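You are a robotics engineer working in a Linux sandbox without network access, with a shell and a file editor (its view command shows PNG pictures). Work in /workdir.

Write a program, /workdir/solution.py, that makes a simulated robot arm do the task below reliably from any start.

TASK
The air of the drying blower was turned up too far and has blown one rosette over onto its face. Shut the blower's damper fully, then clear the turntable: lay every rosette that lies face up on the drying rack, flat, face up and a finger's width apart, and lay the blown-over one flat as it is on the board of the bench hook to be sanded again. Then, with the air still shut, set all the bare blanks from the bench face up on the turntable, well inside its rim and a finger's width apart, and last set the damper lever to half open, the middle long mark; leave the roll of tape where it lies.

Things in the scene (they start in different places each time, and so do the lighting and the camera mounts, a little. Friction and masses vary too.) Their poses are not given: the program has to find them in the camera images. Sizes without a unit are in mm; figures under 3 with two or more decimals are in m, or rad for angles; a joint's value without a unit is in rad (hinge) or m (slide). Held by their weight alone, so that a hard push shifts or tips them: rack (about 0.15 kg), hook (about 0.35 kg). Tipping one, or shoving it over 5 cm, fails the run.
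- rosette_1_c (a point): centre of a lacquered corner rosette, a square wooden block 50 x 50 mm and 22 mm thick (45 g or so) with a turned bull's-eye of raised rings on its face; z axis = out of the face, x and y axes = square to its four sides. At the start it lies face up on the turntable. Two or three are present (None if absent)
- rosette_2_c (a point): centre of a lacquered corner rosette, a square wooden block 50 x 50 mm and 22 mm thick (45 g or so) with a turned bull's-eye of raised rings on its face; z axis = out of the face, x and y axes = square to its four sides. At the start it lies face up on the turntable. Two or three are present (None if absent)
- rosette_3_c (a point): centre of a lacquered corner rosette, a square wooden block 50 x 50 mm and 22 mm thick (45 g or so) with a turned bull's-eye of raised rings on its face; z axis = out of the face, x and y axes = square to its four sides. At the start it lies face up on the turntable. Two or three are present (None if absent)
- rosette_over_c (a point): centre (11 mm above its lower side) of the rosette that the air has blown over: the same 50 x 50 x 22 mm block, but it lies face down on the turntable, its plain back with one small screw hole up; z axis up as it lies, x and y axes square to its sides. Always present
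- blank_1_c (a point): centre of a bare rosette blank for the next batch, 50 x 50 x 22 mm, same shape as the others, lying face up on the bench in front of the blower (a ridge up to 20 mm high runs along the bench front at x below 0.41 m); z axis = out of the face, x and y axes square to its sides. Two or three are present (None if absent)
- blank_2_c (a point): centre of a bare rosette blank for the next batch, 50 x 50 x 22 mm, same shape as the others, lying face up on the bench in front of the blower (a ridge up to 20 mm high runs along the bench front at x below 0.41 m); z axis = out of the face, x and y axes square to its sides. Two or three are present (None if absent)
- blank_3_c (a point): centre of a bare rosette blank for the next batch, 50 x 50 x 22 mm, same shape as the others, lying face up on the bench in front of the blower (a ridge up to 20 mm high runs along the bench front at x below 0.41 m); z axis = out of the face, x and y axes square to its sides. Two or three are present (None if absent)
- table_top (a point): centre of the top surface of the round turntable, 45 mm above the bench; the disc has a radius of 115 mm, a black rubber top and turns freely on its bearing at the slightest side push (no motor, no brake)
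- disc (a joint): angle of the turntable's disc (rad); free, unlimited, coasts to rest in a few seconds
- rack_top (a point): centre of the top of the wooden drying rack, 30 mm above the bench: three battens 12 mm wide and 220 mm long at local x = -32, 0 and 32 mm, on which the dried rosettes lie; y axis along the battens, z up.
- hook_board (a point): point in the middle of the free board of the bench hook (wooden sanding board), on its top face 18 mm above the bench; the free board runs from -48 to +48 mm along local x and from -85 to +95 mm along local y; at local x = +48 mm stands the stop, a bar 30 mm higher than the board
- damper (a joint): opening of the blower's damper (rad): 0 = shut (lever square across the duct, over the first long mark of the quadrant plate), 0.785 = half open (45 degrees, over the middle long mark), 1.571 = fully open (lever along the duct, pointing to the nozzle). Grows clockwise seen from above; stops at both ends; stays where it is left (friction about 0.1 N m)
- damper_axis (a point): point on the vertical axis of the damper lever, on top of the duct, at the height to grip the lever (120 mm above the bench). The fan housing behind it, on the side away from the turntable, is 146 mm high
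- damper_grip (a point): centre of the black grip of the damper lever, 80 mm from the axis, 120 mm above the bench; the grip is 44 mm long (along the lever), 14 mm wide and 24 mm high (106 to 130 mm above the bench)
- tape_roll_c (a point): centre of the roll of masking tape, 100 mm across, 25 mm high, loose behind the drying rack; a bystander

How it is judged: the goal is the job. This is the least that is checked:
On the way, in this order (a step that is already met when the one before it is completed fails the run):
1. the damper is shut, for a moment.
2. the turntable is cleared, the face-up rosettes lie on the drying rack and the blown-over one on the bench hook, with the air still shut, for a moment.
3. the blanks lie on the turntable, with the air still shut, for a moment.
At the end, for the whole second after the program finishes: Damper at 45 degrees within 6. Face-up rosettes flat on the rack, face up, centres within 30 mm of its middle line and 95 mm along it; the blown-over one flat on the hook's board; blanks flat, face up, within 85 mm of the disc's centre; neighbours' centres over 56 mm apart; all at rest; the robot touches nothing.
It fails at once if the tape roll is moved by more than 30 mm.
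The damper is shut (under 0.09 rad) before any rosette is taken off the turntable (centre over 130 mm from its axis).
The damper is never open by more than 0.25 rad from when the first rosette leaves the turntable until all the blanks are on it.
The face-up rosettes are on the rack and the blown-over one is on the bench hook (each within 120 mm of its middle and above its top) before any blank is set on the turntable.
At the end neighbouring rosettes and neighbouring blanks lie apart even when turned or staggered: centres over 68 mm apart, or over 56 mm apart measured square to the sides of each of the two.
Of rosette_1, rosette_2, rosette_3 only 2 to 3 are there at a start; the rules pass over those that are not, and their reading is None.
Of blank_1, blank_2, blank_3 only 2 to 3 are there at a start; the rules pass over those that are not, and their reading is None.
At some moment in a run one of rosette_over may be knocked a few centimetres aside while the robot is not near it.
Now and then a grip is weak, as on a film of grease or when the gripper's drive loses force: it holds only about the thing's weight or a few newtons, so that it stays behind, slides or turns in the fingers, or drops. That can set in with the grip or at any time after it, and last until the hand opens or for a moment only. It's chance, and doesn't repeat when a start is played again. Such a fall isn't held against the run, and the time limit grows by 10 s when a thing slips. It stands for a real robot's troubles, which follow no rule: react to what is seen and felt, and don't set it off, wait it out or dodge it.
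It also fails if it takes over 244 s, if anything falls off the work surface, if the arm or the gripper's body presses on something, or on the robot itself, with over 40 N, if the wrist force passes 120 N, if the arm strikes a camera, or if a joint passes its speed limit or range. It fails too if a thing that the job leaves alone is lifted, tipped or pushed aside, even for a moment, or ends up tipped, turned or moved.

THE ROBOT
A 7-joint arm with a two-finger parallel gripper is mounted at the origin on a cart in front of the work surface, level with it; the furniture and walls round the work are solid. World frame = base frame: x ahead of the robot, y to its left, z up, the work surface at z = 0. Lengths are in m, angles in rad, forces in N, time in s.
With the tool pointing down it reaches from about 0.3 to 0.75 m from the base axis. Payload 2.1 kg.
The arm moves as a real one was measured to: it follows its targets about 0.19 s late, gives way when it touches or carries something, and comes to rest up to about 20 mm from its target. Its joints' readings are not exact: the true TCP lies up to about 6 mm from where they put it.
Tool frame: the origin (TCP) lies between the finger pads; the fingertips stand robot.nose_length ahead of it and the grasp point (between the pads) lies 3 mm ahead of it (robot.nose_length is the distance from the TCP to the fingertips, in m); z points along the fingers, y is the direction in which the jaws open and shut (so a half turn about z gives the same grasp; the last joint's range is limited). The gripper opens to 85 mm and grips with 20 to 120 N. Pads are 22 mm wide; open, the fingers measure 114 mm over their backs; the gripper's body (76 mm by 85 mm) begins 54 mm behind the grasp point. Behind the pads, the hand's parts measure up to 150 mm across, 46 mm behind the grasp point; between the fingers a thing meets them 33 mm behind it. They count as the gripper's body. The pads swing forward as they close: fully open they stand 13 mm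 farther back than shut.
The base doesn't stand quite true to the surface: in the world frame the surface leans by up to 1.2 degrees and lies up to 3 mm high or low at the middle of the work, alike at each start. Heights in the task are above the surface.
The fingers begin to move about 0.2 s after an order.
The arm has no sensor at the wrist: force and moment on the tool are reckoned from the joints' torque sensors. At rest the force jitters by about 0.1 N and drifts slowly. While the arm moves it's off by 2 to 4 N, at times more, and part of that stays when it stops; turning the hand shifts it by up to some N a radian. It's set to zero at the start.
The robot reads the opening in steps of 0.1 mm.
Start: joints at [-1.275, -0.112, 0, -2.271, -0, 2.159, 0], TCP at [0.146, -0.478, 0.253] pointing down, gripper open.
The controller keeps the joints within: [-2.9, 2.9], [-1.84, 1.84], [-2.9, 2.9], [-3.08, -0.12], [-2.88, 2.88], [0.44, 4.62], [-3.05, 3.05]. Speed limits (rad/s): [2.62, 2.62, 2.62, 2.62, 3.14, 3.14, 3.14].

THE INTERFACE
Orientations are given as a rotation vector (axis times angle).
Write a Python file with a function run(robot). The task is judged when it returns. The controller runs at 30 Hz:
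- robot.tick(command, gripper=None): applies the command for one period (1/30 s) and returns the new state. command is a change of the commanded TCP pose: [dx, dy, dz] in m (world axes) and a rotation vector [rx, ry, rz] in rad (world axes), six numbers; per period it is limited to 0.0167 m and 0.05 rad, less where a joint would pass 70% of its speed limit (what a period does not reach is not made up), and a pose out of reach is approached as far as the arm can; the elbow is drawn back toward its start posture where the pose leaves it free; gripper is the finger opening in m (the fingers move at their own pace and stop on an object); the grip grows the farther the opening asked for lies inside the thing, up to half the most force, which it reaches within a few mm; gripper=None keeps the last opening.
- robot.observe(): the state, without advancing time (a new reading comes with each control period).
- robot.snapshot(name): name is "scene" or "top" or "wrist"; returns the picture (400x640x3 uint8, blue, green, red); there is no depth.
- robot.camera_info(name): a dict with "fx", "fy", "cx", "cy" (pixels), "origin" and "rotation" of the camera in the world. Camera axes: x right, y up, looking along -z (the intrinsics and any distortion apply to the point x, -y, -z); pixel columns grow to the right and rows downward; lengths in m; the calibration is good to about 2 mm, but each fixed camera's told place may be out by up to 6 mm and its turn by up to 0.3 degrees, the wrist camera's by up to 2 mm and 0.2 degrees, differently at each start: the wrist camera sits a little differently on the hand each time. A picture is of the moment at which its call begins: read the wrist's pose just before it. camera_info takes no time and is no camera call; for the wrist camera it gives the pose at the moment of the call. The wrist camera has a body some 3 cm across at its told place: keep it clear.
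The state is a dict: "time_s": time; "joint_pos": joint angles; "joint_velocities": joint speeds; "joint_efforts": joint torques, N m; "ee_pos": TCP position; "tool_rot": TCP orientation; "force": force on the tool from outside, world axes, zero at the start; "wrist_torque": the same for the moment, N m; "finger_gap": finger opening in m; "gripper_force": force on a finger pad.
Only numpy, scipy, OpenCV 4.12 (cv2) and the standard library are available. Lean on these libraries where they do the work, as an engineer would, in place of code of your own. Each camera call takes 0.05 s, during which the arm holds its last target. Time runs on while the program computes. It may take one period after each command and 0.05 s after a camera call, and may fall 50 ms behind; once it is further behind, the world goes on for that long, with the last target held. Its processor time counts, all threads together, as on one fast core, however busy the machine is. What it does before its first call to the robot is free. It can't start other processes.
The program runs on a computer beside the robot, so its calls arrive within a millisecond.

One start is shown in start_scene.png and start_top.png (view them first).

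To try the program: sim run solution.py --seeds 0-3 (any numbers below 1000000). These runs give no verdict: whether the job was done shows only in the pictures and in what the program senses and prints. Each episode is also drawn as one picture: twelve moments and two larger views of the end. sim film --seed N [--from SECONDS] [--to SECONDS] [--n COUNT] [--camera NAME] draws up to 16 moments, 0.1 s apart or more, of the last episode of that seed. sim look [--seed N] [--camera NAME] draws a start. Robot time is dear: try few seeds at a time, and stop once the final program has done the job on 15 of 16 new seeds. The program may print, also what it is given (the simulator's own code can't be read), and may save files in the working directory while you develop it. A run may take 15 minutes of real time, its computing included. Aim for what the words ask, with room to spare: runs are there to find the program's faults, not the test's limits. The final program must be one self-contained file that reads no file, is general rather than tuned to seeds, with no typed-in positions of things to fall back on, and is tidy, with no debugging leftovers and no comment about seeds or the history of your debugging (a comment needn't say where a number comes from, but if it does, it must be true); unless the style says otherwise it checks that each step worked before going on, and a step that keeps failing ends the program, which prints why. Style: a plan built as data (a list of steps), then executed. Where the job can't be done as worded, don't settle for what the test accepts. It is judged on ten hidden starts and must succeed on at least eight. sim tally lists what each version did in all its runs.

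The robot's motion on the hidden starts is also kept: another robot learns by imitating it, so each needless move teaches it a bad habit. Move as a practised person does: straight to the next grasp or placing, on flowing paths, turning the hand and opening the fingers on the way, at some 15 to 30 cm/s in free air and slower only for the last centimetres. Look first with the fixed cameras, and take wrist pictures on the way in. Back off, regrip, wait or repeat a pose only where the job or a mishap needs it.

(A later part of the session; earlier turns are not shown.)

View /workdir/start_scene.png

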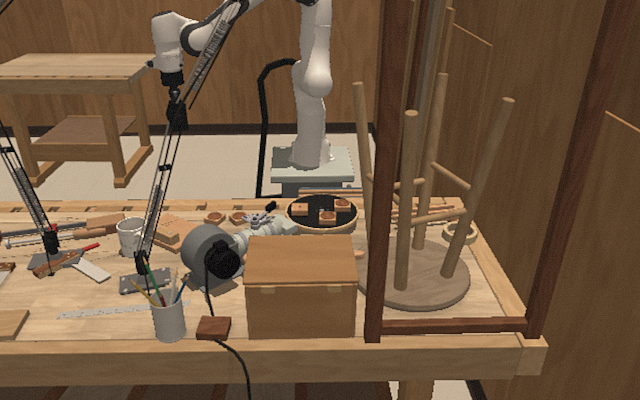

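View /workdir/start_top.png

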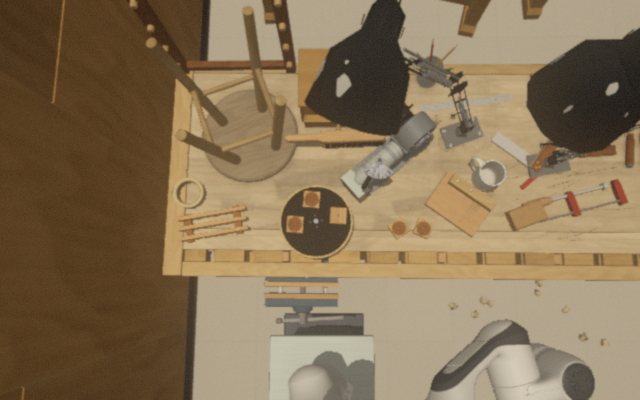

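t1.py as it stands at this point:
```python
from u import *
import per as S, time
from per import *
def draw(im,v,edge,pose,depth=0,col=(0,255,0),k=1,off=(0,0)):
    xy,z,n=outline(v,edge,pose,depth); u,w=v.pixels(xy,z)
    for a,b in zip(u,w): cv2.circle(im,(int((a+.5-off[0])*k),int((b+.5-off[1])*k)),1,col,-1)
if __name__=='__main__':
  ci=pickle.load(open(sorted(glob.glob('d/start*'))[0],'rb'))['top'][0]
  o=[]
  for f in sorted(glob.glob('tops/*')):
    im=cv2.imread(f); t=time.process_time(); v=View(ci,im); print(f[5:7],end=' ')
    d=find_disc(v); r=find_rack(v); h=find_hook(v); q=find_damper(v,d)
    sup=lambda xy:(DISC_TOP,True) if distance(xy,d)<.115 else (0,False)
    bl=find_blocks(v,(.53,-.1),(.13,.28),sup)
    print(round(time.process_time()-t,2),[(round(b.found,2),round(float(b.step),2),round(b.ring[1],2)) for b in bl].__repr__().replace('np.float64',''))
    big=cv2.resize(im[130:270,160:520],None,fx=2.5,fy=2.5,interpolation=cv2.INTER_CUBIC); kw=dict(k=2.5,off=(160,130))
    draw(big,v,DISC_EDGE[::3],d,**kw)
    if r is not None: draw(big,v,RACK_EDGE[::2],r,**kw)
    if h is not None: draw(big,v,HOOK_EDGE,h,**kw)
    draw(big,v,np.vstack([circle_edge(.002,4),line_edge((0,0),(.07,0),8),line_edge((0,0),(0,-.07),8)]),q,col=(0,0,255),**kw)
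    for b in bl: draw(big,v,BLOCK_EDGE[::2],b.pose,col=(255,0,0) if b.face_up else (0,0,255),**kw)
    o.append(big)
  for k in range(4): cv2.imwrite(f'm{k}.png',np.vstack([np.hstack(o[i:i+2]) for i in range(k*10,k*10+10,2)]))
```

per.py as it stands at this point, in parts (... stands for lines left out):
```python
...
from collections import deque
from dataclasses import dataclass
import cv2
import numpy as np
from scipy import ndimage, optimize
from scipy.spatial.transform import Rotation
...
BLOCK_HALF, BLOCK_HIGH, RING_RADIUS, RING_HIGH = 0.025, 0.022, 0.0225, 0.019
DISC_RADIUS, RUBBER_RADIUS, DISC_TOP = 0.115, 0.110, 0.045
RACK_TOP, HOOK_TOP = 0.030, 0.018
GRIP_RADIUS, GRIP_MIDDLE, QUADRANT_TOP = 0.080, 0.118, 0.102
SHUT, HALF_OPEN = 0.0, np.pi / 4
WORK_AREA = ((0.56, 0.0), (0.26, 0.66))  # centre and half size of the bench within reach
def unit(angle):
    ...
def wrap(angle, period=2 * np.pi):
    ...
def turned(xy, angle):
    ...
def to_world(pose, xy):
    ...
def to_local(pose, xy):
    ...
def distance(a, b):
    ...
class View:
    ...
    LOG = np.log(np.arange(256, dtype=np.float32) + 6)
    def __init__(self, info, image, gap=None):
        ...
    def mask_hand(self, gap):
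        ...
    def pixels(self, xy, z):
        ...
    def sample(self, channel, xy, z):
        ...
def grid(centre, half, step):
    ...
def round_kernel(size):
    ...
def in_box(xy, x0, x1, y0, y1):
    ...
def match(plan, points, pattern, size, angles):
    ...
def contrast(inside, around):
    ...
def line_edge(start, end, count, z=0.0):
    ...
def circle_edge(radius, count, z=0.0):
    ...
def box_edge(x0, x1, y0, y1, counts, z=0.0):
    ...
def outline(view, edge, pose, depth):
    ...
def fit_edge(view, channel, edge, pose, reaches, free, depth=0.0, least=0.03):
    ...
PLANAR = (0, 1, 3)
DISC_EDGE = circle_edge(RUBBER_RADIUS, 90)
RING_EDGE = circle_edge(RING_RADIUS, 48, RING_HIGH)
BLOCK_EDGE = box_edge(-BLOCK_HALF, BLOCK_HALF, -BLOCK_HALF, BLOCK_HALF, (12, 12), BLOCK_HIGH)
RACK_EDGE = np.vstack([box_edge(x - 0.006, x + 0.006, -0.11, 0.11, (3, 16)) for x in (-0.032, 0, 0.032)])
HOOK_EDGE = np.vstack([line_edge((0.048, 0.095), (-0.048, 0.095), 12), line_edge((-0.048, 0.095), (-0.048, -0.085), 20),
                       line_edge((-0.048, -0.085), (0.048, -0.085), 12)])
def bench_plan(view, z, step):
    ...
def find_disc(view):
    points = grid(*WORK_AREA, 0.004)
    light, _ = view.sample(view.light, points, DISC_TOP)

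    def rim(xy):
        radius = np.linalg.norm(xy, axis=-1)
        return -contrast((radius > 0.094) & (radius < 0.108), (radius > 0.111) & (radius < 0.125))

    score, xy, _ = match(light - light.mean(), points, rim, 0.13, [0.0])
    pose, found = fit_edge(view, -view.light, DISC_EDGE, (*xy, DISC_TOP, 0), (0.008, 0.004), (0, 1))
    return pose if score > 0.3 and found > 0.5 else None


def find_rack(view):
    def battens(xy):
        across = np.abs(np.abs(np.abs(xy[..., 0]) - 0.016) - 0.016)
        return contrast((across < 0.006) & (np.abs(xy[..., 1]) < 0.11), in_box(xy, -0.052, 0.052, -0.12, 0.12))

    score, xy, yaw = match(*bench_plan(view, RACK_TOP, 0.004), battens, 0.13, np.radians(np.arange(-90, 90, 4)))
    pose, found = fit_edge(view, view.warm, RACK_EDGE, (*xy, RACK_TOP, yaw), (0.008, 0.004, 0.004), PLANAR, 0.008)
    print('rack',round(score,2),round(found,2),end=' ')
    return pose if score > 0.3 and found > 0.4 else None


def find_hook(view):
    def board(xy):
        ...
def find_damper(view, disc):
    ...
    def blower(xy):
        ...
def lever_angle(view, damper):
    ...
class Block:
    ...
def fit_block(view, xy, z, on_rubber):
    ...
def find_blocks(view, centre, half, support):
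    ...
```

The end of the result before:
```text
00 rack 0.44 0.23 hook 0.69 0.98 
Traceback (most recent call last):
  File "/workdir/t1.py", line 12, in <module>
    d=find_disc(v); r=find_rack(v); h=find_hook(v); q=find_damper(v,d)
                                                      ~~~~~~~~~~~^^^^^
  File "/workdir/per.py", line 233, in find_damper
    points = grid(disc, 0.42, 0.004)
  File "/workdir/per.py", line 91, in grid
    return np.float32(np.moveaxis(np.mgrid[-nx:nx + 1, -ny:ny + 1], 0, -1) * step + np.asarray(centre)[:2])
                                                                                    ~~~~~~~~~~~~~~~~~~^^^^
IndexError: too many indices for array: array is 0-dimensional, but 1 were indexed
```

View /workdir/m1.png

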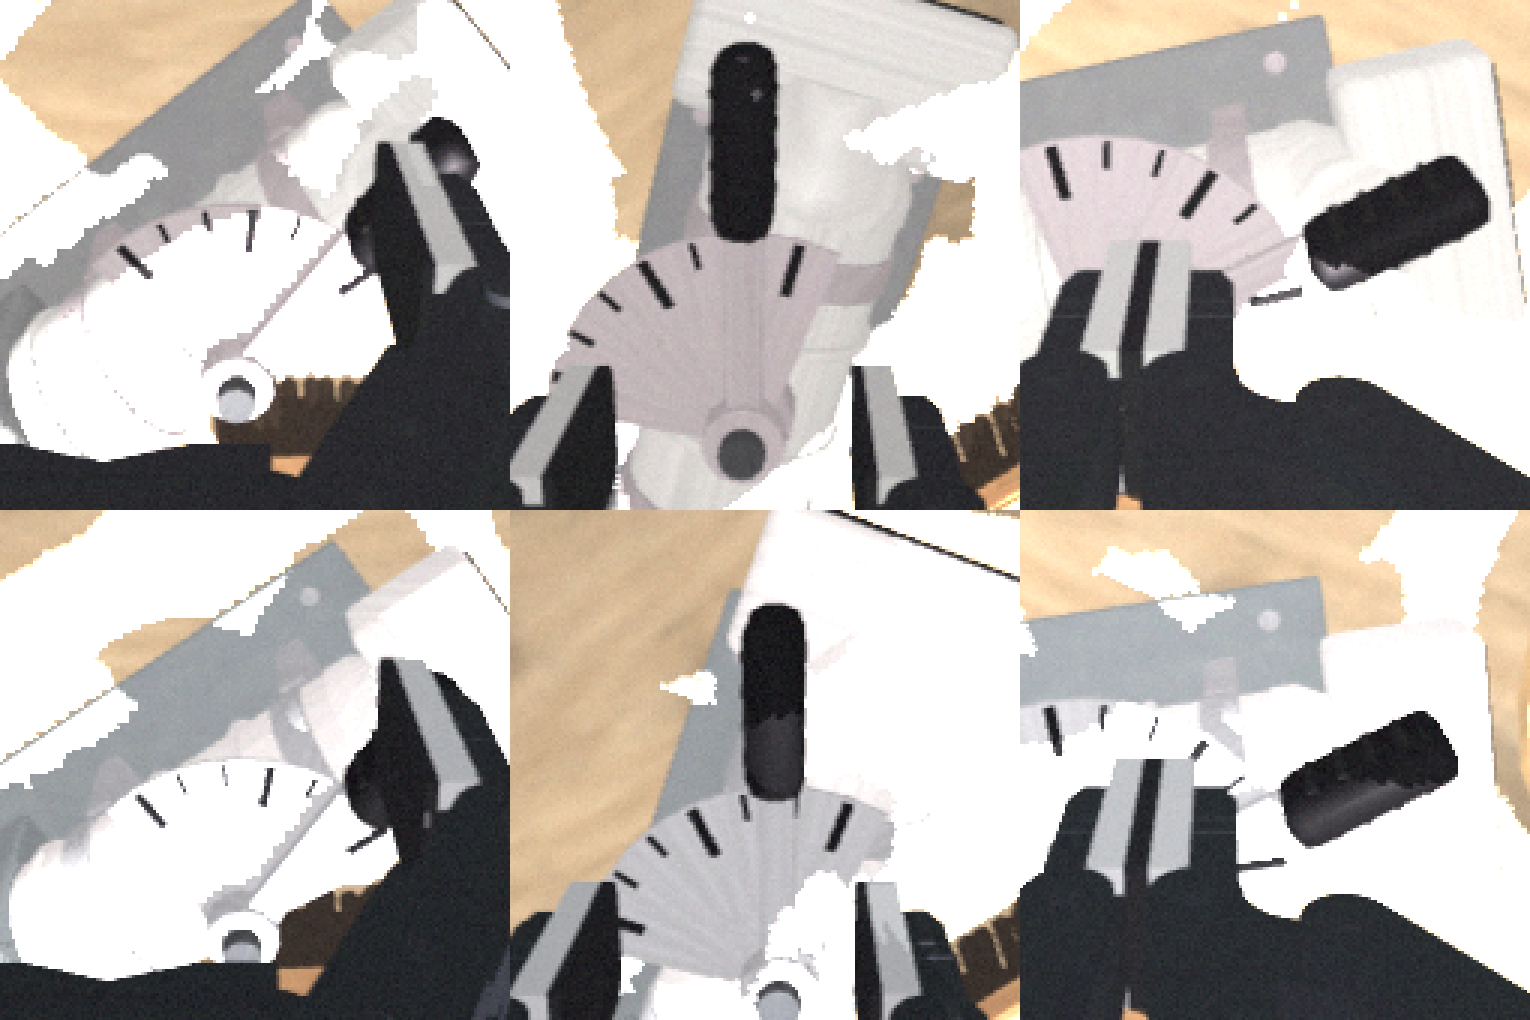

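```bash
cd /workdir; sed -i 's/    return pose if score > 0.3 and found > 0.5 else None/    print("disc",round(score,2),round(found,2),end=" "); return pose/; s/return pose if score > 0.3 and found > 0.4 else None/return pose/' per.py; python3 t1.py
```

View /workdir/m1.png

```text
00 disc 0.83 0.01 rack 0.44 0.23 hook 0.69 0.98 blower 0.78 0.43 [((0.29), 0.16, (1.0)), ((0.4), 0.16, (0.96)), ((0.08), 0.15, (0.56)), ((0.0), -0.0, (0.35)), ((0.23), 0.15, (0.54)), ((0.17), -0.01, (0.25)), ((0.6), 0.14, (0.62))]
01 disc 0.88 0.0 rack 0.6 0.73 hook 0.68 1.0 blower 0.75 0.44 [((0.17), -0.01, 0.0), ((0.0), 0.0, (0.38)), ((0.65), 0.22, (0.96)), ((0.6), 0.22, (0.94)), ((0.17), 0.21, (0.6)), ((0.12), -0.01, 0.0), ((0.29), 0.22, (0.6)), ((0.4), 0.01, (0.29)), ((0.38), 0.21, (0.52)), ((0.27), 0.0, 0.0)]
02 disc 0.71 0.0 rack 0.62 0.69 hook 0.7 0.91 blower 0.75 0.44 [((0.02), -0.03, (0.4)), ((0.56), 0.17, (0.79)), ((0.65), 0.17, (0.9)), ((0.17), 0.16, (0.48)), ((0.4), -0.0, (0.38)), ((0.44), 0.15, (0.44)), ((0.44), 0.14, (0.5)), ((0.35), 0.02, (0.31))]
03 disc 0.82 0.0 rack 0.48 0.28 hook 0.69 0.98 blower 0.76 0.44 [((0.08), 0.18, (0.52)), ((0.44), 0.19, (0.65)), ((0.5), 0.19, (0.75)), ((0.35), 0.19, (0.65)), ((0.35), 0.17, (0.44)), ((0.0), -0.0, (0.42)), ((0.35), 0.05, (0.33)), ((0.44), 0.18, (0.48))]
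04 disc 0.89 0.0 rack 0.44 0.65 hook 0.69 1.0 blower 0.76 0.51 [((0.0), 0.26, (0.98)), ((0.29), 0.26, (0.81)), ((0.33), 0.27, (0.81)), ((0.38), 0.27, (0.94)), ((0.0), 0.27, (0.94)), ((0.19), 0.01, 0.0), ((0.38), 0.26, (1.0)), ((0.19), -0.02, (0.19))]
05 disc 0.78 0.0 rack 0.49 0.2 hook 0.7 0.75 blower 0.79 0.43 [((0.1), -0.02, 0.0), ((0.33), 0.3, (0.44)), ((0.27), 0.31, (0.48)), ((0.15), 0.3, (0.58)), ((0.54), 0.3, (0.42)), ((0.52), 0.3, (0.33)), ((0.31), -0.02, (0.19)), ((0.33), -0.0, (0.25))]
06 disc 0.54 0.0 rack 0.5 0.25 hook 0.63 0.73 blower 0.8 0.44 [((0.25), 0.01, (0.27)), ((0.35), 0.22, (0.75)), ((0.38), 0.22, (0.71)), ((0.42), 0.23, (0.83)), ((0.5), 0.23, (0.67)), ((0.77), -0.01, 0.0), ((0.58), 0.23, (0.71))]
07 disc 1.08 0.04 rack 0.58 0.73 hook 0.73 1.0 blower 0.75 0.46 [((0.33), 0.0, (0.21)), ((0.0), -0.01, (0.4)), ((0.52), 0.23, (0.92)), ((0.56), 0.23, (0.9)), ((0.58), 0.23, (0.79)), ((0.04), 0.23, (0.5)), ((0.44), 0.22, (0.6)), ((0.33), -0.02, (0.4)), ((0.52), 0.22, (0.52)), ((0.17), -0.0, (0.21))]
08 disc 0.83 0.0 rack 0.41 0.18 hook 0.72 0.91 blower 0.82 0.59 [((0.06), 0.31, (0.67)), ((0.4), 0.31, (0.46)), ((0.4), 0.3, (0.52)), ((0.31), 0.31, (0.62)), ((0.19), 0.3, (0.46)), ((0.19), -0.02, 0.0), ((0.23), 0.01, (0.31)), ((0.54), 0.3, (0.48))]
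09 disc 0.68 0.0 rack 0.52 0.25 hook 0.65 0.89 blower 0.82 0.69 [((0.12), 0.01, (0.29)), ((0.42), 0.21, (0.58)), ((0.19), 0.18, (0.77)), ((0.42), 0.19, (0.56)), ((0.44), 0.21, (0.52)), ((0.4), 0.19, (0.48)), ((0.23), 0.02, (0.19))]
10 disc 0.56 0.0 rack 0.49 0.7 hook 0.7 0.64 blower 0.74 0.6 [((0.44), 0.16, (0.58)), ((0.56), 0.17, (0.85)), ((0.67), 0.16, (0.83)), ((0.77), -0.01, (0.44)), ((0.27), 0.02, (0.33)), ((0.69), 0.15, (0.58))]
11 disc 0.84 0.0 rack 0.37 0.15 hook 0.64 1.0 blower 0.81 0.61 [((0.48), 0.17, (0.98)), ((0.0), 0.15, (0.52)), ((0.56), 0.16, (0.85)), ((0.0), 0.16, (0.44)), ((0.42), 0.0, (0.38)), ((0.33), 0.16, (0.54)), ((0.17), 0.03, (0.35)), ((0.6), -0.0, (0.4))]
12 disc 0.78 0.0 rack 0.52 0.19 hook 0.69 0.7 blower 0.78 0.6 [((0.29), 0.19, (0.83)), ((0.35), 0.19, (0.81)), ((0.35), 0.18, (0.79)), ((0.54), 0.17, (0.4)), ((0.69), 0.17, (0.54)), ((0.33), 0.03, (0.29)), ((0.52), 0.0, (0.33))]
13 disc 0.66 0.04 rack 0.5 0.68 hook 0.62 0.43 blower 0.74 0.61 [((0.25), -0.01, (0.19)), ((0.85), 0.15, (1.0)), ((0.81), 0.15, (0.98)), ((0.85), 0.15, (0.98)), ((0.46), 0.14, (0.77)), ((0.42), 0.14, (0.67)), ((0.58), -0.0, (0.4)), ((0.54), 0.14, (0.98)), (0.0, 0.01, 0.0)]
14 disc 0.92 0.0 rack 0.47 0.7 hook 0.68 1.0 blower 0.79 0.63 [((0.52), 0.19, (0.58)), ((0.54), 0.19, (0.94)), ((0.56), 0.19, (0.9)), ((0.54), 0.19, (0.83)), ((0.08), -0.0, (0.4)), ((0.29), 0.19, (0.54)), ((0.21), 0.02, (0.42))]
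15 disc 0.69 0.02 rack 0.46 0.14 hook 0.63 0.41 blower 0.78 0.58 [((0.0), -0.02, 0.0), ((0.62), 0.2, (1.0)), ((0.6), 0.21, (0.96)), ((0.56), 0.21, (0.98)), ((0.56), 0.21, (0.85))]
16 disc 0.7 0.0 rack 0.59 0.69 hook 0.68 0.75 blower 0.79 0.65 [((0.46), 0.24, (0.9)), ((0.38), 0.24, (0.81)), ((0.54), 0.23, (0.83)), ((0.67), 0.23, (0.67)), ((0.67), 0.0, (0.35)), ((0.35), 0.01, (0.17)), ((0.6), 0.23, (0.52))]
17 disc 0.69 0.1 rack 0.54 0.77 hook 0.64 0.95 blower 0.71 0.62 [((0.06), 0.01, (0.35)), ((0.69), 0.16, (1.0)), ((0.79), 0.16, (0.92)), ((0.77), 0.16, (1.0)), ((0.67), 0.16, (0.83)), ((0.33), 0.02, (0.38)), ((0.48), 0.16, (0.62))]
18 disc 0.77 0.0 rack 0.52 0.69 hook 0.71 0.8 blower 0.76 0.55 [((0.4), -0.0, (0.44)), ((0.31), 0.19, (0.9)), ((0.46), 0.19, (0.92)), ((0.38), 0.19, (0.98)), ((0.62), 0.18, (0.48)), ((0.5), 0.0, (0.4)), ((0.94), 0.18, (0.5)), ((0.25), 0.03, (0.25)), ((0.71), 0.18, (0.6)), ((0.15), -0.04, (0.23))]
19 disc 0.58 0.0 rack 0.46 0.7 hook 0.68 0.86 blower 0.78 0.43 [((0.35), 0.17, (0.79)), ((0.31), 0.17, (0.94)), ((0.35), 0.17, (0.81)), ((0.75), 0.14, (0.67)), ((0.71), 0.15, (0.69)), ((0.19), 0.0, 0.0), ((0.75), 0.13, (0.77)), ((0.23), 0.0, (0.19)), ((0.73), -0.0, (0.42))]
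20 disc 0.66 0.0 rack 0.51 0.72 hook 0.6 0.14 blower 0.72 0.63 [((0.4), -0.02, (0.29)), ((0.65), 0.19, (0.58)), ((0.71), 0.18, (0.94)), ((0.94), 0.14, (0.98)), ((0.81), 0.19, (0.54)), ((0.54), 0.0, (0.35)), ((0.27), 0.05, (0.29)), ((0.79), 0.18, (0.6))]
21 disc 0.48 0.0 rack 0.44 0.72 hook 0.7 0.75 blower 0.75 0.71 [((0.4), 0.17, (1.0)), ((0.52), 0.16, (0.96)), ((0.48), 0.16, (0.98)), ((0.67), 0.15, (0.65)), ((0.79), 0.16, (0.6)), ((0.71), 0.0, (0.35)), ((0.17), 0.0, (0.23)), ((0.85), 0.14, (0.58))]
22 disc 0.73 0.0 rack 0.43 0.28 hook 0.73 0.75 blower 0.76 0.69 [((0.0), 0.32, (0.35)), ((0.23), 0.31, (0.54)), ((0.27), 0.31, (0.35)), ((0.33), 0.31, (0.29)), ((0.19), 0.31, (0.33)), ((0.33), -0.01, 0.0), ((0.42), 0.03, (0.33)), ((0.46), 0.31, (0.21))]
23 disc 0.77 0.0 rack 0.51 0.23 hook 0.7 0.75 blower 0.77 0.44 [((0.21), -0.03, (0.19)), ((0.5), 0.19, (0.96)), ((0.58), 0.19, (0.79)), ((0.5), 0.18, (0.56)), ((0.62), 0.17, (0.48)), ((0.15), -0.0, (0.21)), ((0.67), -0.0, (0.33)), ((0.21), -0.01, (0.19)), ((0.23), 0.0, (0.23))]
24 disc 0.76 0.01 rack 0.63 0.68 hook 0.65 1.0 blower 0.8 0.43 [((0.0), -0.02, 0.0), ((0.77), 0.21, (1.0)), ((0.85), 0.2, (0.94)), ((0.75), 0.23, (0.94)), ((0.35), 0.25, (0.98)), ((0.5), 0.26, (0.96)), ((0.25), 0.01, (0.19))]
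25 disc 0.46 0.0 rack 0.45 0.25 hook 0.62 0.18 blower 0.8 0.46 [((0.06), 0.14, (0.62)), ((0.46), 0.15, (0.85)), ((0.44), 0.15, (0.69)), ((0.38), -0.01, 0.0), ((0.38), 0.14, (0.67)), ((0.08), -0.0, (0.33))]
26 disc 0.7 0.0 rack 0.6 0.71 hook 0.68 0.84 blower 0.8 0.46 [((0.25), 0.14, (0.71)), ((0.0), 0.0, (0.4)), ((0.29), 0.15, (0.96)), ((0.52), 0.15, (0.96)), ((0.46), 0.15, (0.94)), ((0.77), 0.14, (0.69)), ((0.29), 0.0, (0.27))]
27 disc 0.64 0.0 rack 0.52 0.69 hook 0.72 0.52 blower 0.82 0.44 [((0.54), 0.19, (0.48)), ((0.42), 0.21, (0.67)), ((0.48), 0.21, (0.67)), ((0.58), 0.2, (0.44)), ((0.71), 0.01, (0.42)), ((0.35), 0.03, (0.21)), ((0.62), 0.19, (0.48))]
28 disc 0.83 0.0 rack 0.52 0.66 hook 0.65 1.0 blower 0.83 0.6 [((0.02), 0.18, (0.56)), ((0.67), 0.19, (0.98)), ((0.6), 0.19, (0.88)), ((0.69), 0.19, (0.96)), ((0.04), -0.01, (0.44)), ((0.21), 0.18, (0.65)), ((0.35), -0.01, (0.29)), ((0.48), 0.18, (0.71)), ((0.38), 0.0, (0.25))]
29 disc 0.86 0.0 rack 0.47 0.72 hook 0.71 0.86 blower 0.75 0.57 [((0.29), 0.16, (0.98)), ((0.08), 0.15, (0.5)), ((0.0), -0.0, (0.35)), ((0.35), 0.17, (0.96)), ((0.46), 0.16, (0.44)), ((0.33), 0.02, (0.33))]
30 disc 0.53 0.0 rack 0.66 0.72 hook 0.67 0.8 blower 0.76 0.47 [((0.25), 0.0, (0.42)), ((0.71), 0.2, (0.98)), ((0.85), 0.21, (0.83)), ((0.85), 0.2, (0.92)), ((0.65), 0.18, (0.65)), ((0.79), 0.18, (0.77)), ((0.29), 0.03, (0.4))]
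31 disc 0.72 0.0 rack 0.55 0.66 hook 0.62 0.77 blower 0.78 0.69 [((0.19), -0.02, (0.25)), ((0.71), 0.22, (0.48)), ((0.69), 0.24, (0.44)), ((0.33), 0.22, (0.29)), ((0.48), 0.23, (0.5)), ((0.08), 0.23, (0.5)), ((0.71), 0.22, (0.4)), ((0.35), 0.03, (0.35)), ((0.46), 0.0, (0.35))]
32 disc 0.88 0.0 rack 0.49 0.23 hook 0.73 0.82 blower 0.79 0.49 [((0.29), 0.26, (0.9)), ((0.31), 0.27, (0.85)), ((0.31), 0.27, (0.9)), ((0.23), 0.02, (0.33)), ((0.58), 0.26, (0.56)), ((0.5), 0.27, (0.73)), ((0.17), 0.03, (0.25))]
33 disc 0.74 0.0 rack 0.52 0.69 hook 0.67 1.0 blower 0.78 0.46 [((0.06), 0.17, (0.5)), ((0.35), 0.18, (0.98)), ((0.42), 0.19, (0.96)), (0.0, 0.05, (0.4)), ((0.46), 0.17, (0.5)), ((0.44), -0.0, (0.44)), ((0.23), 0.01, (0.19))]
34 disc 0.52 0.01 rack 0.48 0.74 hook 0.62 0.41 blower 0.79 0.57 [((0.23), 0.25, (0.81)), ((0.69), 0.23, (0.67)), ((0.71), 0.24, (0.73)), ((0.56), 0.24, (0.88)), ((0.56), -0.02, 0.0), ((0.56), 0.26, (0.79))]
35 disc 0.62 0.0 rack 0.46 0.27 hook 0.66 0.77 blower 0.78 0.52 [((0.48), 0.13, (0.92)), ((0.38), 0.16, (1.0)), ((0.29), 0.14, (1.0)), ((0.56), 0.01, 0.0), ((0.56), 0.16, (1.0)), ((0.5), 0.16, (1.0))]
36 disc 0.62 0.0 rack 0.48 0.68 hook 0.64 0.95 blower 0.82 0.46 [((0.33), 0.03, (0.25)), ((0.65), 0.23, (0.85)), ((0.62), 0.24, (0.73)), ((0.19), 0.24, (0.69)), ((0.44), 0.02, (0.21)), ((0.46), 0.25, (0.56))]
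37 disc 0.83 0.0 rack 0.55 0.72 hook 0.76 0.64 blower 0.75 0.6 [((0.27), 0.2, (0.83)), ((0.33), 0.2, (0.69)), ((0.48), 0.2, (0.71)), ((0.08), 0.22, (0.54)), ((0.04), 0.2, (0.62)), ((0.56), 0.21, (0.73))]
38 disc 0.65 0.01 rack 0.42 0.68 hook 0.67 1.0 blower 0.82 0.65 [((0.62), 0.23, (1.0)), ((0.25), 0.24, (0.83)), ((0.65), 0.25, (0.9)), ((0.17), 0.03, (0.38)), ((0.48), -0.01, 0.0), ((0.6), 0.25, (0.9)), ((0.42), 0.04, (0.56))]
39 disc 0.83 0.0 rack 0.51 0.29 hook 0.68 0.95 blower 0.77 0.73 [((0.1), 0.0, (0.35)), ((0.15), 0.21, (1.0)), ((0.35), 0.22, (1.0)), ((0.31), 0.21, (1.0)), ((0.38), 0.2, (0.56)), ((0.5), 0.2, (0.62)), ((0.23), 0.0, (0.19)), ((0.48), 0.2, (0.54))]
```

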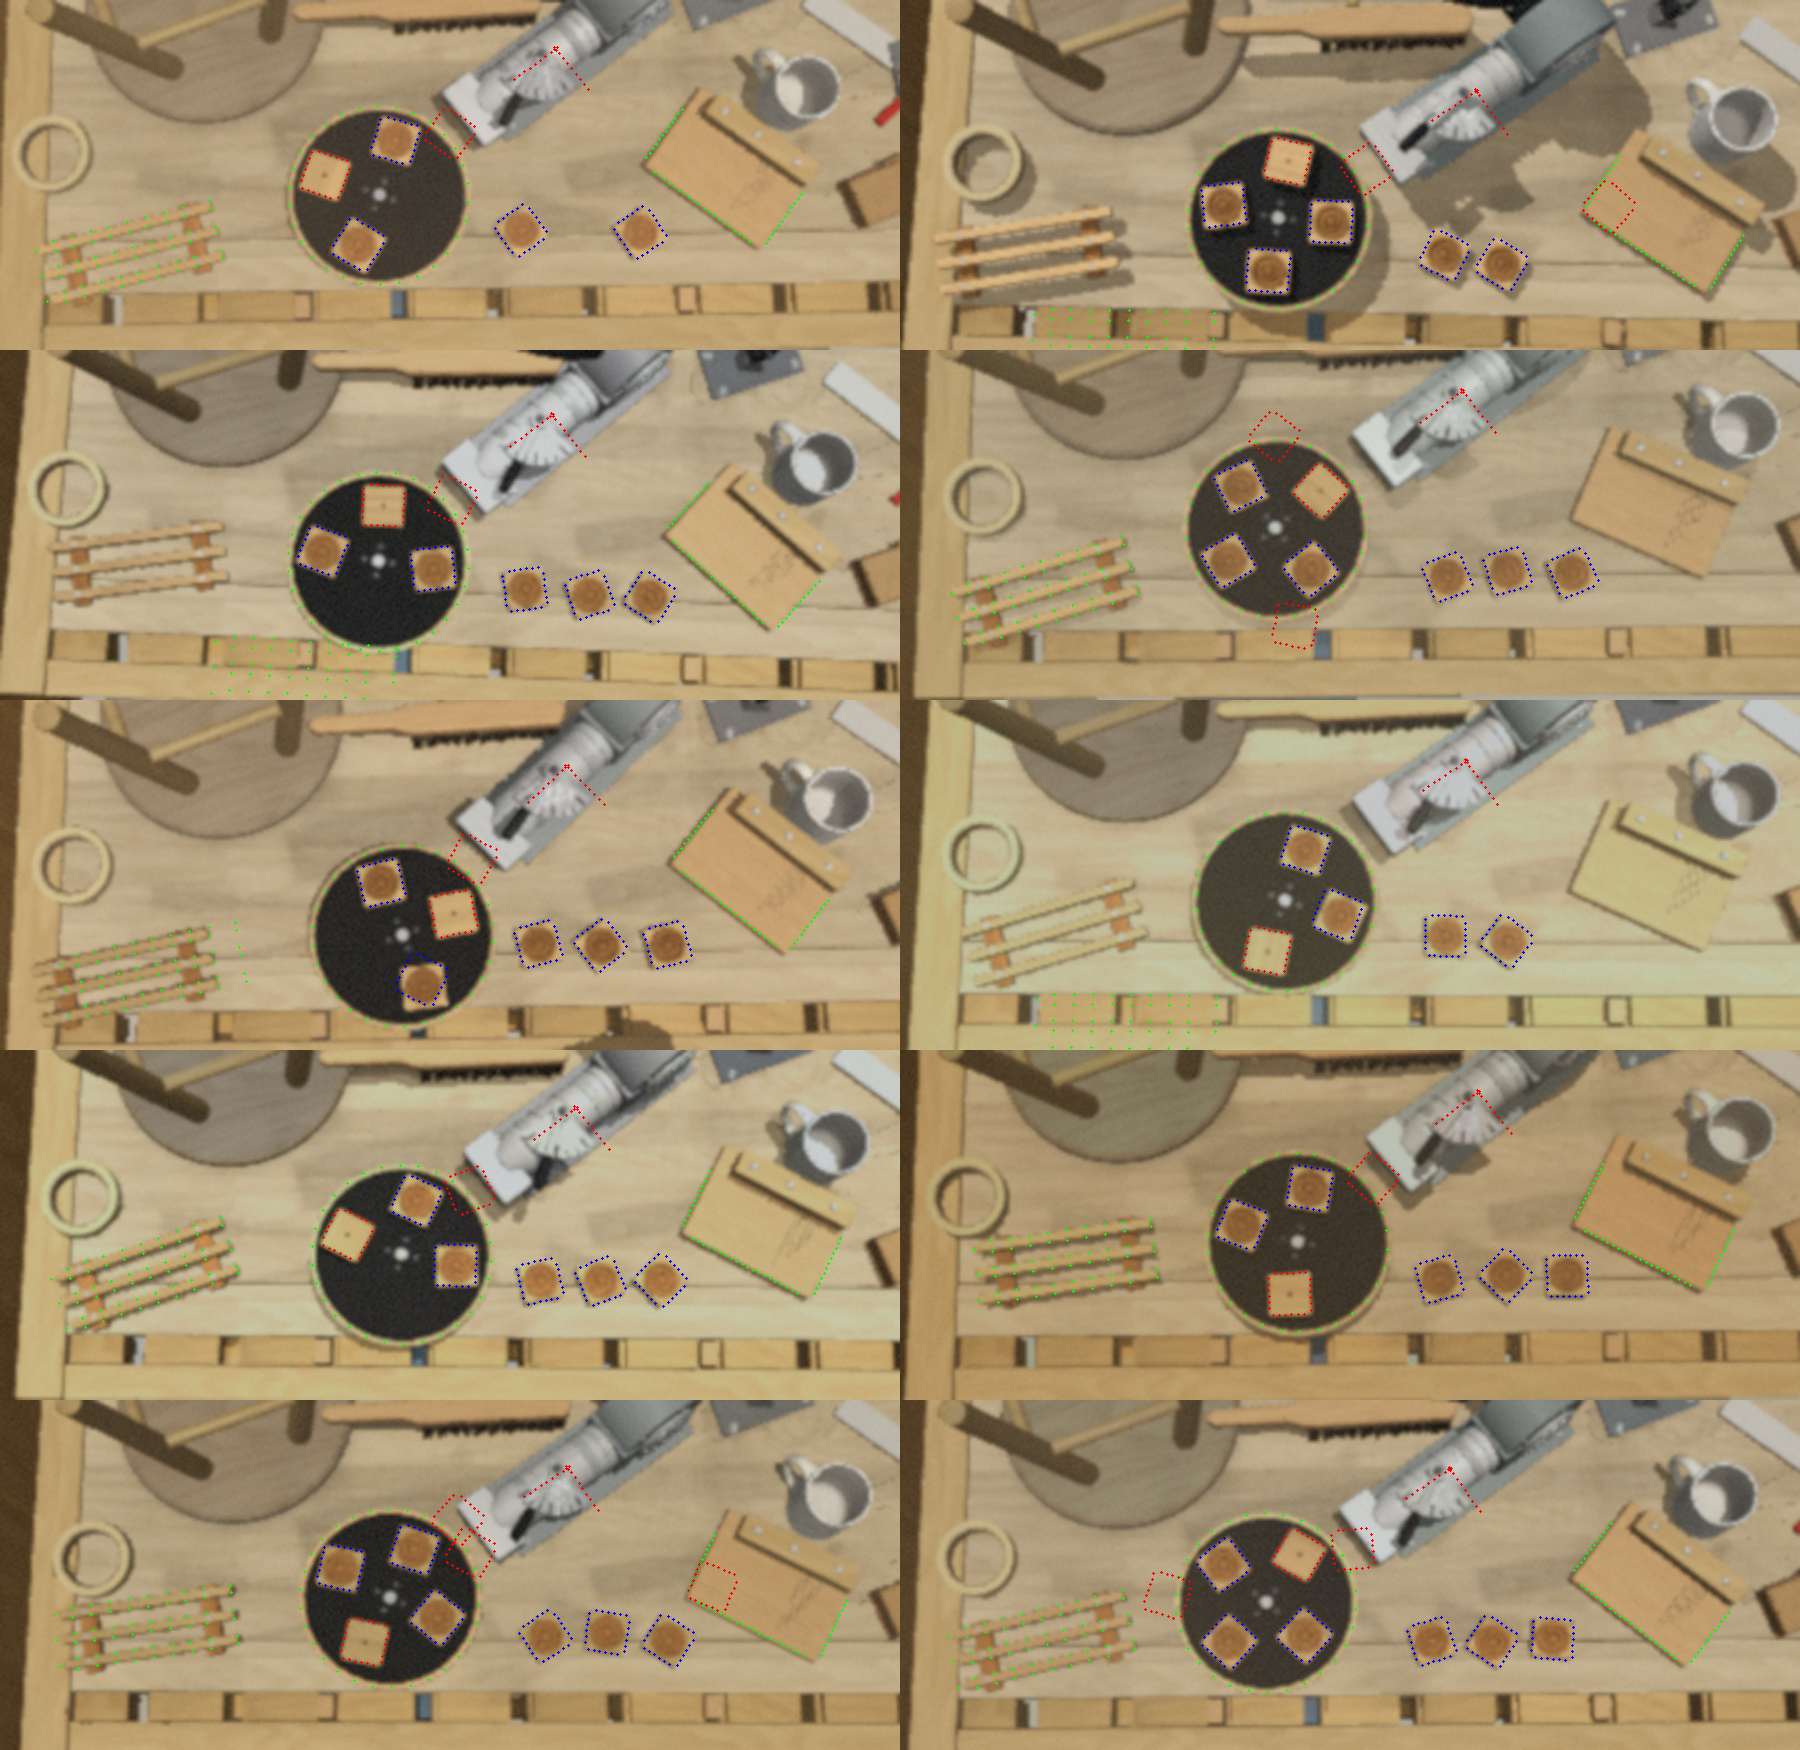

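```bash
cd /workdir; cat > t2.py <<'E'
from t1 import *
np.set_printoptions(precision=4,suppress=True,linewidth=170)
def tri(vs,pts):
    A=0;b=0
    for v,p in zip(vs,pts):
        d=p-v.origin; d/=np.linalg.norm(d); M=np.eye(3)-np.outer(d,d); A=A+M; b=b+M@v.origin
    X=np.linalg.solve(A,b)
    res=[np.linalg.norm(np.cross(X-v.origin,(p-v.origin)/np.linalg.norm(p-v.origin))) for v,p in zip(vs,pts)]
    return X,np.mean(res)
for f in sorted(glob.glob('d/survey*')):
    log,sh=pickle.load(open(f,'rb'))
    top=View(sh[0][2],sh[0][3]); d=find_disc(top); print()
    sup=lambda xy:(DISC_TOP,True) if distance(xy,d)<.115 else (0,False)
    W=[View(x[2],x[3],x[1]['finger_gap']) for x in sh if x[0]=='wrist']
    items=[('disc',d,circle_edge(.107,90),'wood',.107,0)]+[('ring',b.pose,RING_EDGE,'red',RING_RADIUS,RING_HIGH) for b in find_blocks(top,(.53,-.1),(.13,.28),sup) if b.face_up]
    for name,p0,edge,ch,r,h in items:
        vs=[];ps=[]
        for v in W:
            c=-v.wood if ch=='wood' else v.red
            p,q=fit_edge(v,c,edge,p0,(.012,.006,.003,.002),(0,1,2))
            if q>.6: vs.append(v); ps.append(p[:3]+(0,0,h))
        if len(vs)<3: print(name,'few');continue
        X,e=tri(vs,ps)
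        rad=[r*(v.origin[2]-X[2])/(v.origin[2]-p[2]) for v,p in zip(vs,ps)]
        print(name,len(vs),'top',p0[:2],'tri',X,round(e,4),'radius',np.mean(rad).round(4),np.std(rad).round(4),'z by scale',np.array(ps)[:,2].mean().round(4),np.array(ps)[:,2].std().round(4))
    # quadrant marks
    q=find_damper(top,d); print(q)
    def marks(v): return cv2.morphologyEx(v.light,cv2.MORPH_BLACKHAT,round_kernel(9))
    VS=[W[i] for i in (9,10,11,12,13,14,17)]; M=[cv2.GaussianBlur(marks(v),(0,0),1) for v in VS]
    def cost(p,r0=.050,r1=.059):
        loc=np.vstack([np.linspace(r0 if k%3==0 else .055,r1,6)[:,None]*unit(-k*np.pi/12) for k in range(7)])
        return -sum((lambda a,c:(a*c).mean())(*v.sample(m,to_world(p,loc)[None],p[2])) for v,m in zip(VS,M))
    r=optimize.differential_evolution(cost,[(q[0]-.03,q[0]+.03),(q[1]-.03,q[1]+.03),(.09,.115),(q[3]-.12,q[3]+.12)],seed=0,tol=1e-3,popsize=25)
    print('quad',r.x,r.fun,to_local(q,r.x[:2]),[np.degrees(lever_angle(v,r.x) or 0).round(1) for v in VS+[top]])
    o=[]
    for v in (W[11],W[14],W[13]):
        g=grid((0.02,-.03),.08,.0003); a,_=v.sample(v.light,to_world(r.x,g),r.x[2]); a=cv2.cvtColor(np.uint8(np.clip((a-2.5)*80,0,255)),cv2.COLOR_GRAY2BGR)
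        c=(int((.08+.03)/.0003),int((.08-.02)/.0003))
        for rr in (.003,.05,.06): cv2.circle(a,c,int(rr/.0003),(0,255,0))
        for k in range(7): e=unit(-k*np.pi/12)*.07/.0003; cv2.line(a,c,(int(c[0]+e[1]),int(c[1]+e[0])),(0,0,255))
        o.append(a)
    cv2.imwrite(f'm{sorted(glob.glob("d/survey*")).index(f)}.png',np.hstack(o))
E
python3 t2.py; python3 -c "
import cv2,numpy as np
cv2.imwrite('m.png',np.vstack([cv2.imread('m0.png'),cv2.imread('m1.png')]))"
```

View /workdir/m.png

```text
disc 0.89 0.09 
disc 11 top [0.4966 0.008 ] tri [0.499  0.0091 0.041 ] 0.0048 radius 0.11 0.0012 z by scale 0.0479 0.0023
ring 9 top [0.432  0.0013] tri [ 0.431  -0.0001  0.0589] 0.003 radius 0.0226 0.0001 z by scale 0.0597 0.0007
ring 19 top [ 0.4702 -0.1668] tri [ 0.4739 -0.1692  0.0184] 0.0035 radius 0.0222 0.0003 z by scale 0.0141 0.0036
ring 15 top [ 0.4734 -0.3206] tri [ 0.478  -0.3235  0.0183] 0.0032 radius 0.0222 0.0003 z by scale 0.0149 0.0038
ring 19 top [ 0.4793 -0.2412] tri [ 0.4841 -0.2451  0.0185] 0.0035 radius 0.0222 0.0003 z by scale 0.0147 0.0038
ring few
ring 11 top [0.5629 0.0145] tri [0.5606 0.0173 0.0598] 0.0016 radius 0.0229 0.0002 z by scale 0.0639 0.0016
blower 0.78 [ 0.6686 -0.208   0.102   3.8223]
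quad [ 0.6784 -0.1851  0.0901  3.937 ] -1.1845723390579224 [-0.022  -0.0117] [np.float64(0.0), np.float64(-15.2), np.float64(-16.3), np.float64(74.2), np.float64(71.5), np.float64(71.0), np.float64(75.5), np.float64(69.8)]
disc 0.85 0.13 
disc 10 top [0.5435 0.0253] tri [0.5416 0.0211 0.0427] 0.0047 radius 0.1091 0.0014 z by scale 0.0477 0.003
ring 9 top [ 0.4826 -0.3125] tri [ 0.4857 -0.3239  0.0175] 0.0039 radius 0.0224 0.0003 z by scale 0.0162 0.0047
ring 13 top [ 0.4816 -0.2387] tri [ 0.4853 -0.2485  0.0176] 0.0031 radius 0.0223 0.0002 z by scale 0.0149 0.0031
ring 3 top [ 0.4837 -0.0077] tri [ 0.4787 -0.0091  0.0561] 0.0006 radius 0.0236 0.0001 z by scale 0.0685 0.0016
ring 5 top [ 0.5704 -0.0353] tri [ 0.5671 -0.0354  0.059 ] 0.0015 radius 0.0238 0.0001 z by scale 0.0726 0.0006
ring 10 top [0.6029 0.0584] tri [0.6008 0.0584 0.0642] 0.0048 radius 0.0228 0.0002 z by scale 0.0668 0.0021
blower 0.79 [ 0.6835 -0.2027  0.102   3.7176]
quad [ 0.6846 -0.2039  0.1111  3.7918] -1.2588968 [-0.0003  0.0016] [np.float64(0.0), np.float64(0.0), np.float64(0.0), np.float64(0.0), np.float64(77.2), np.float64(77.0), np.float64(0.0), np.float64(76.5)]
```

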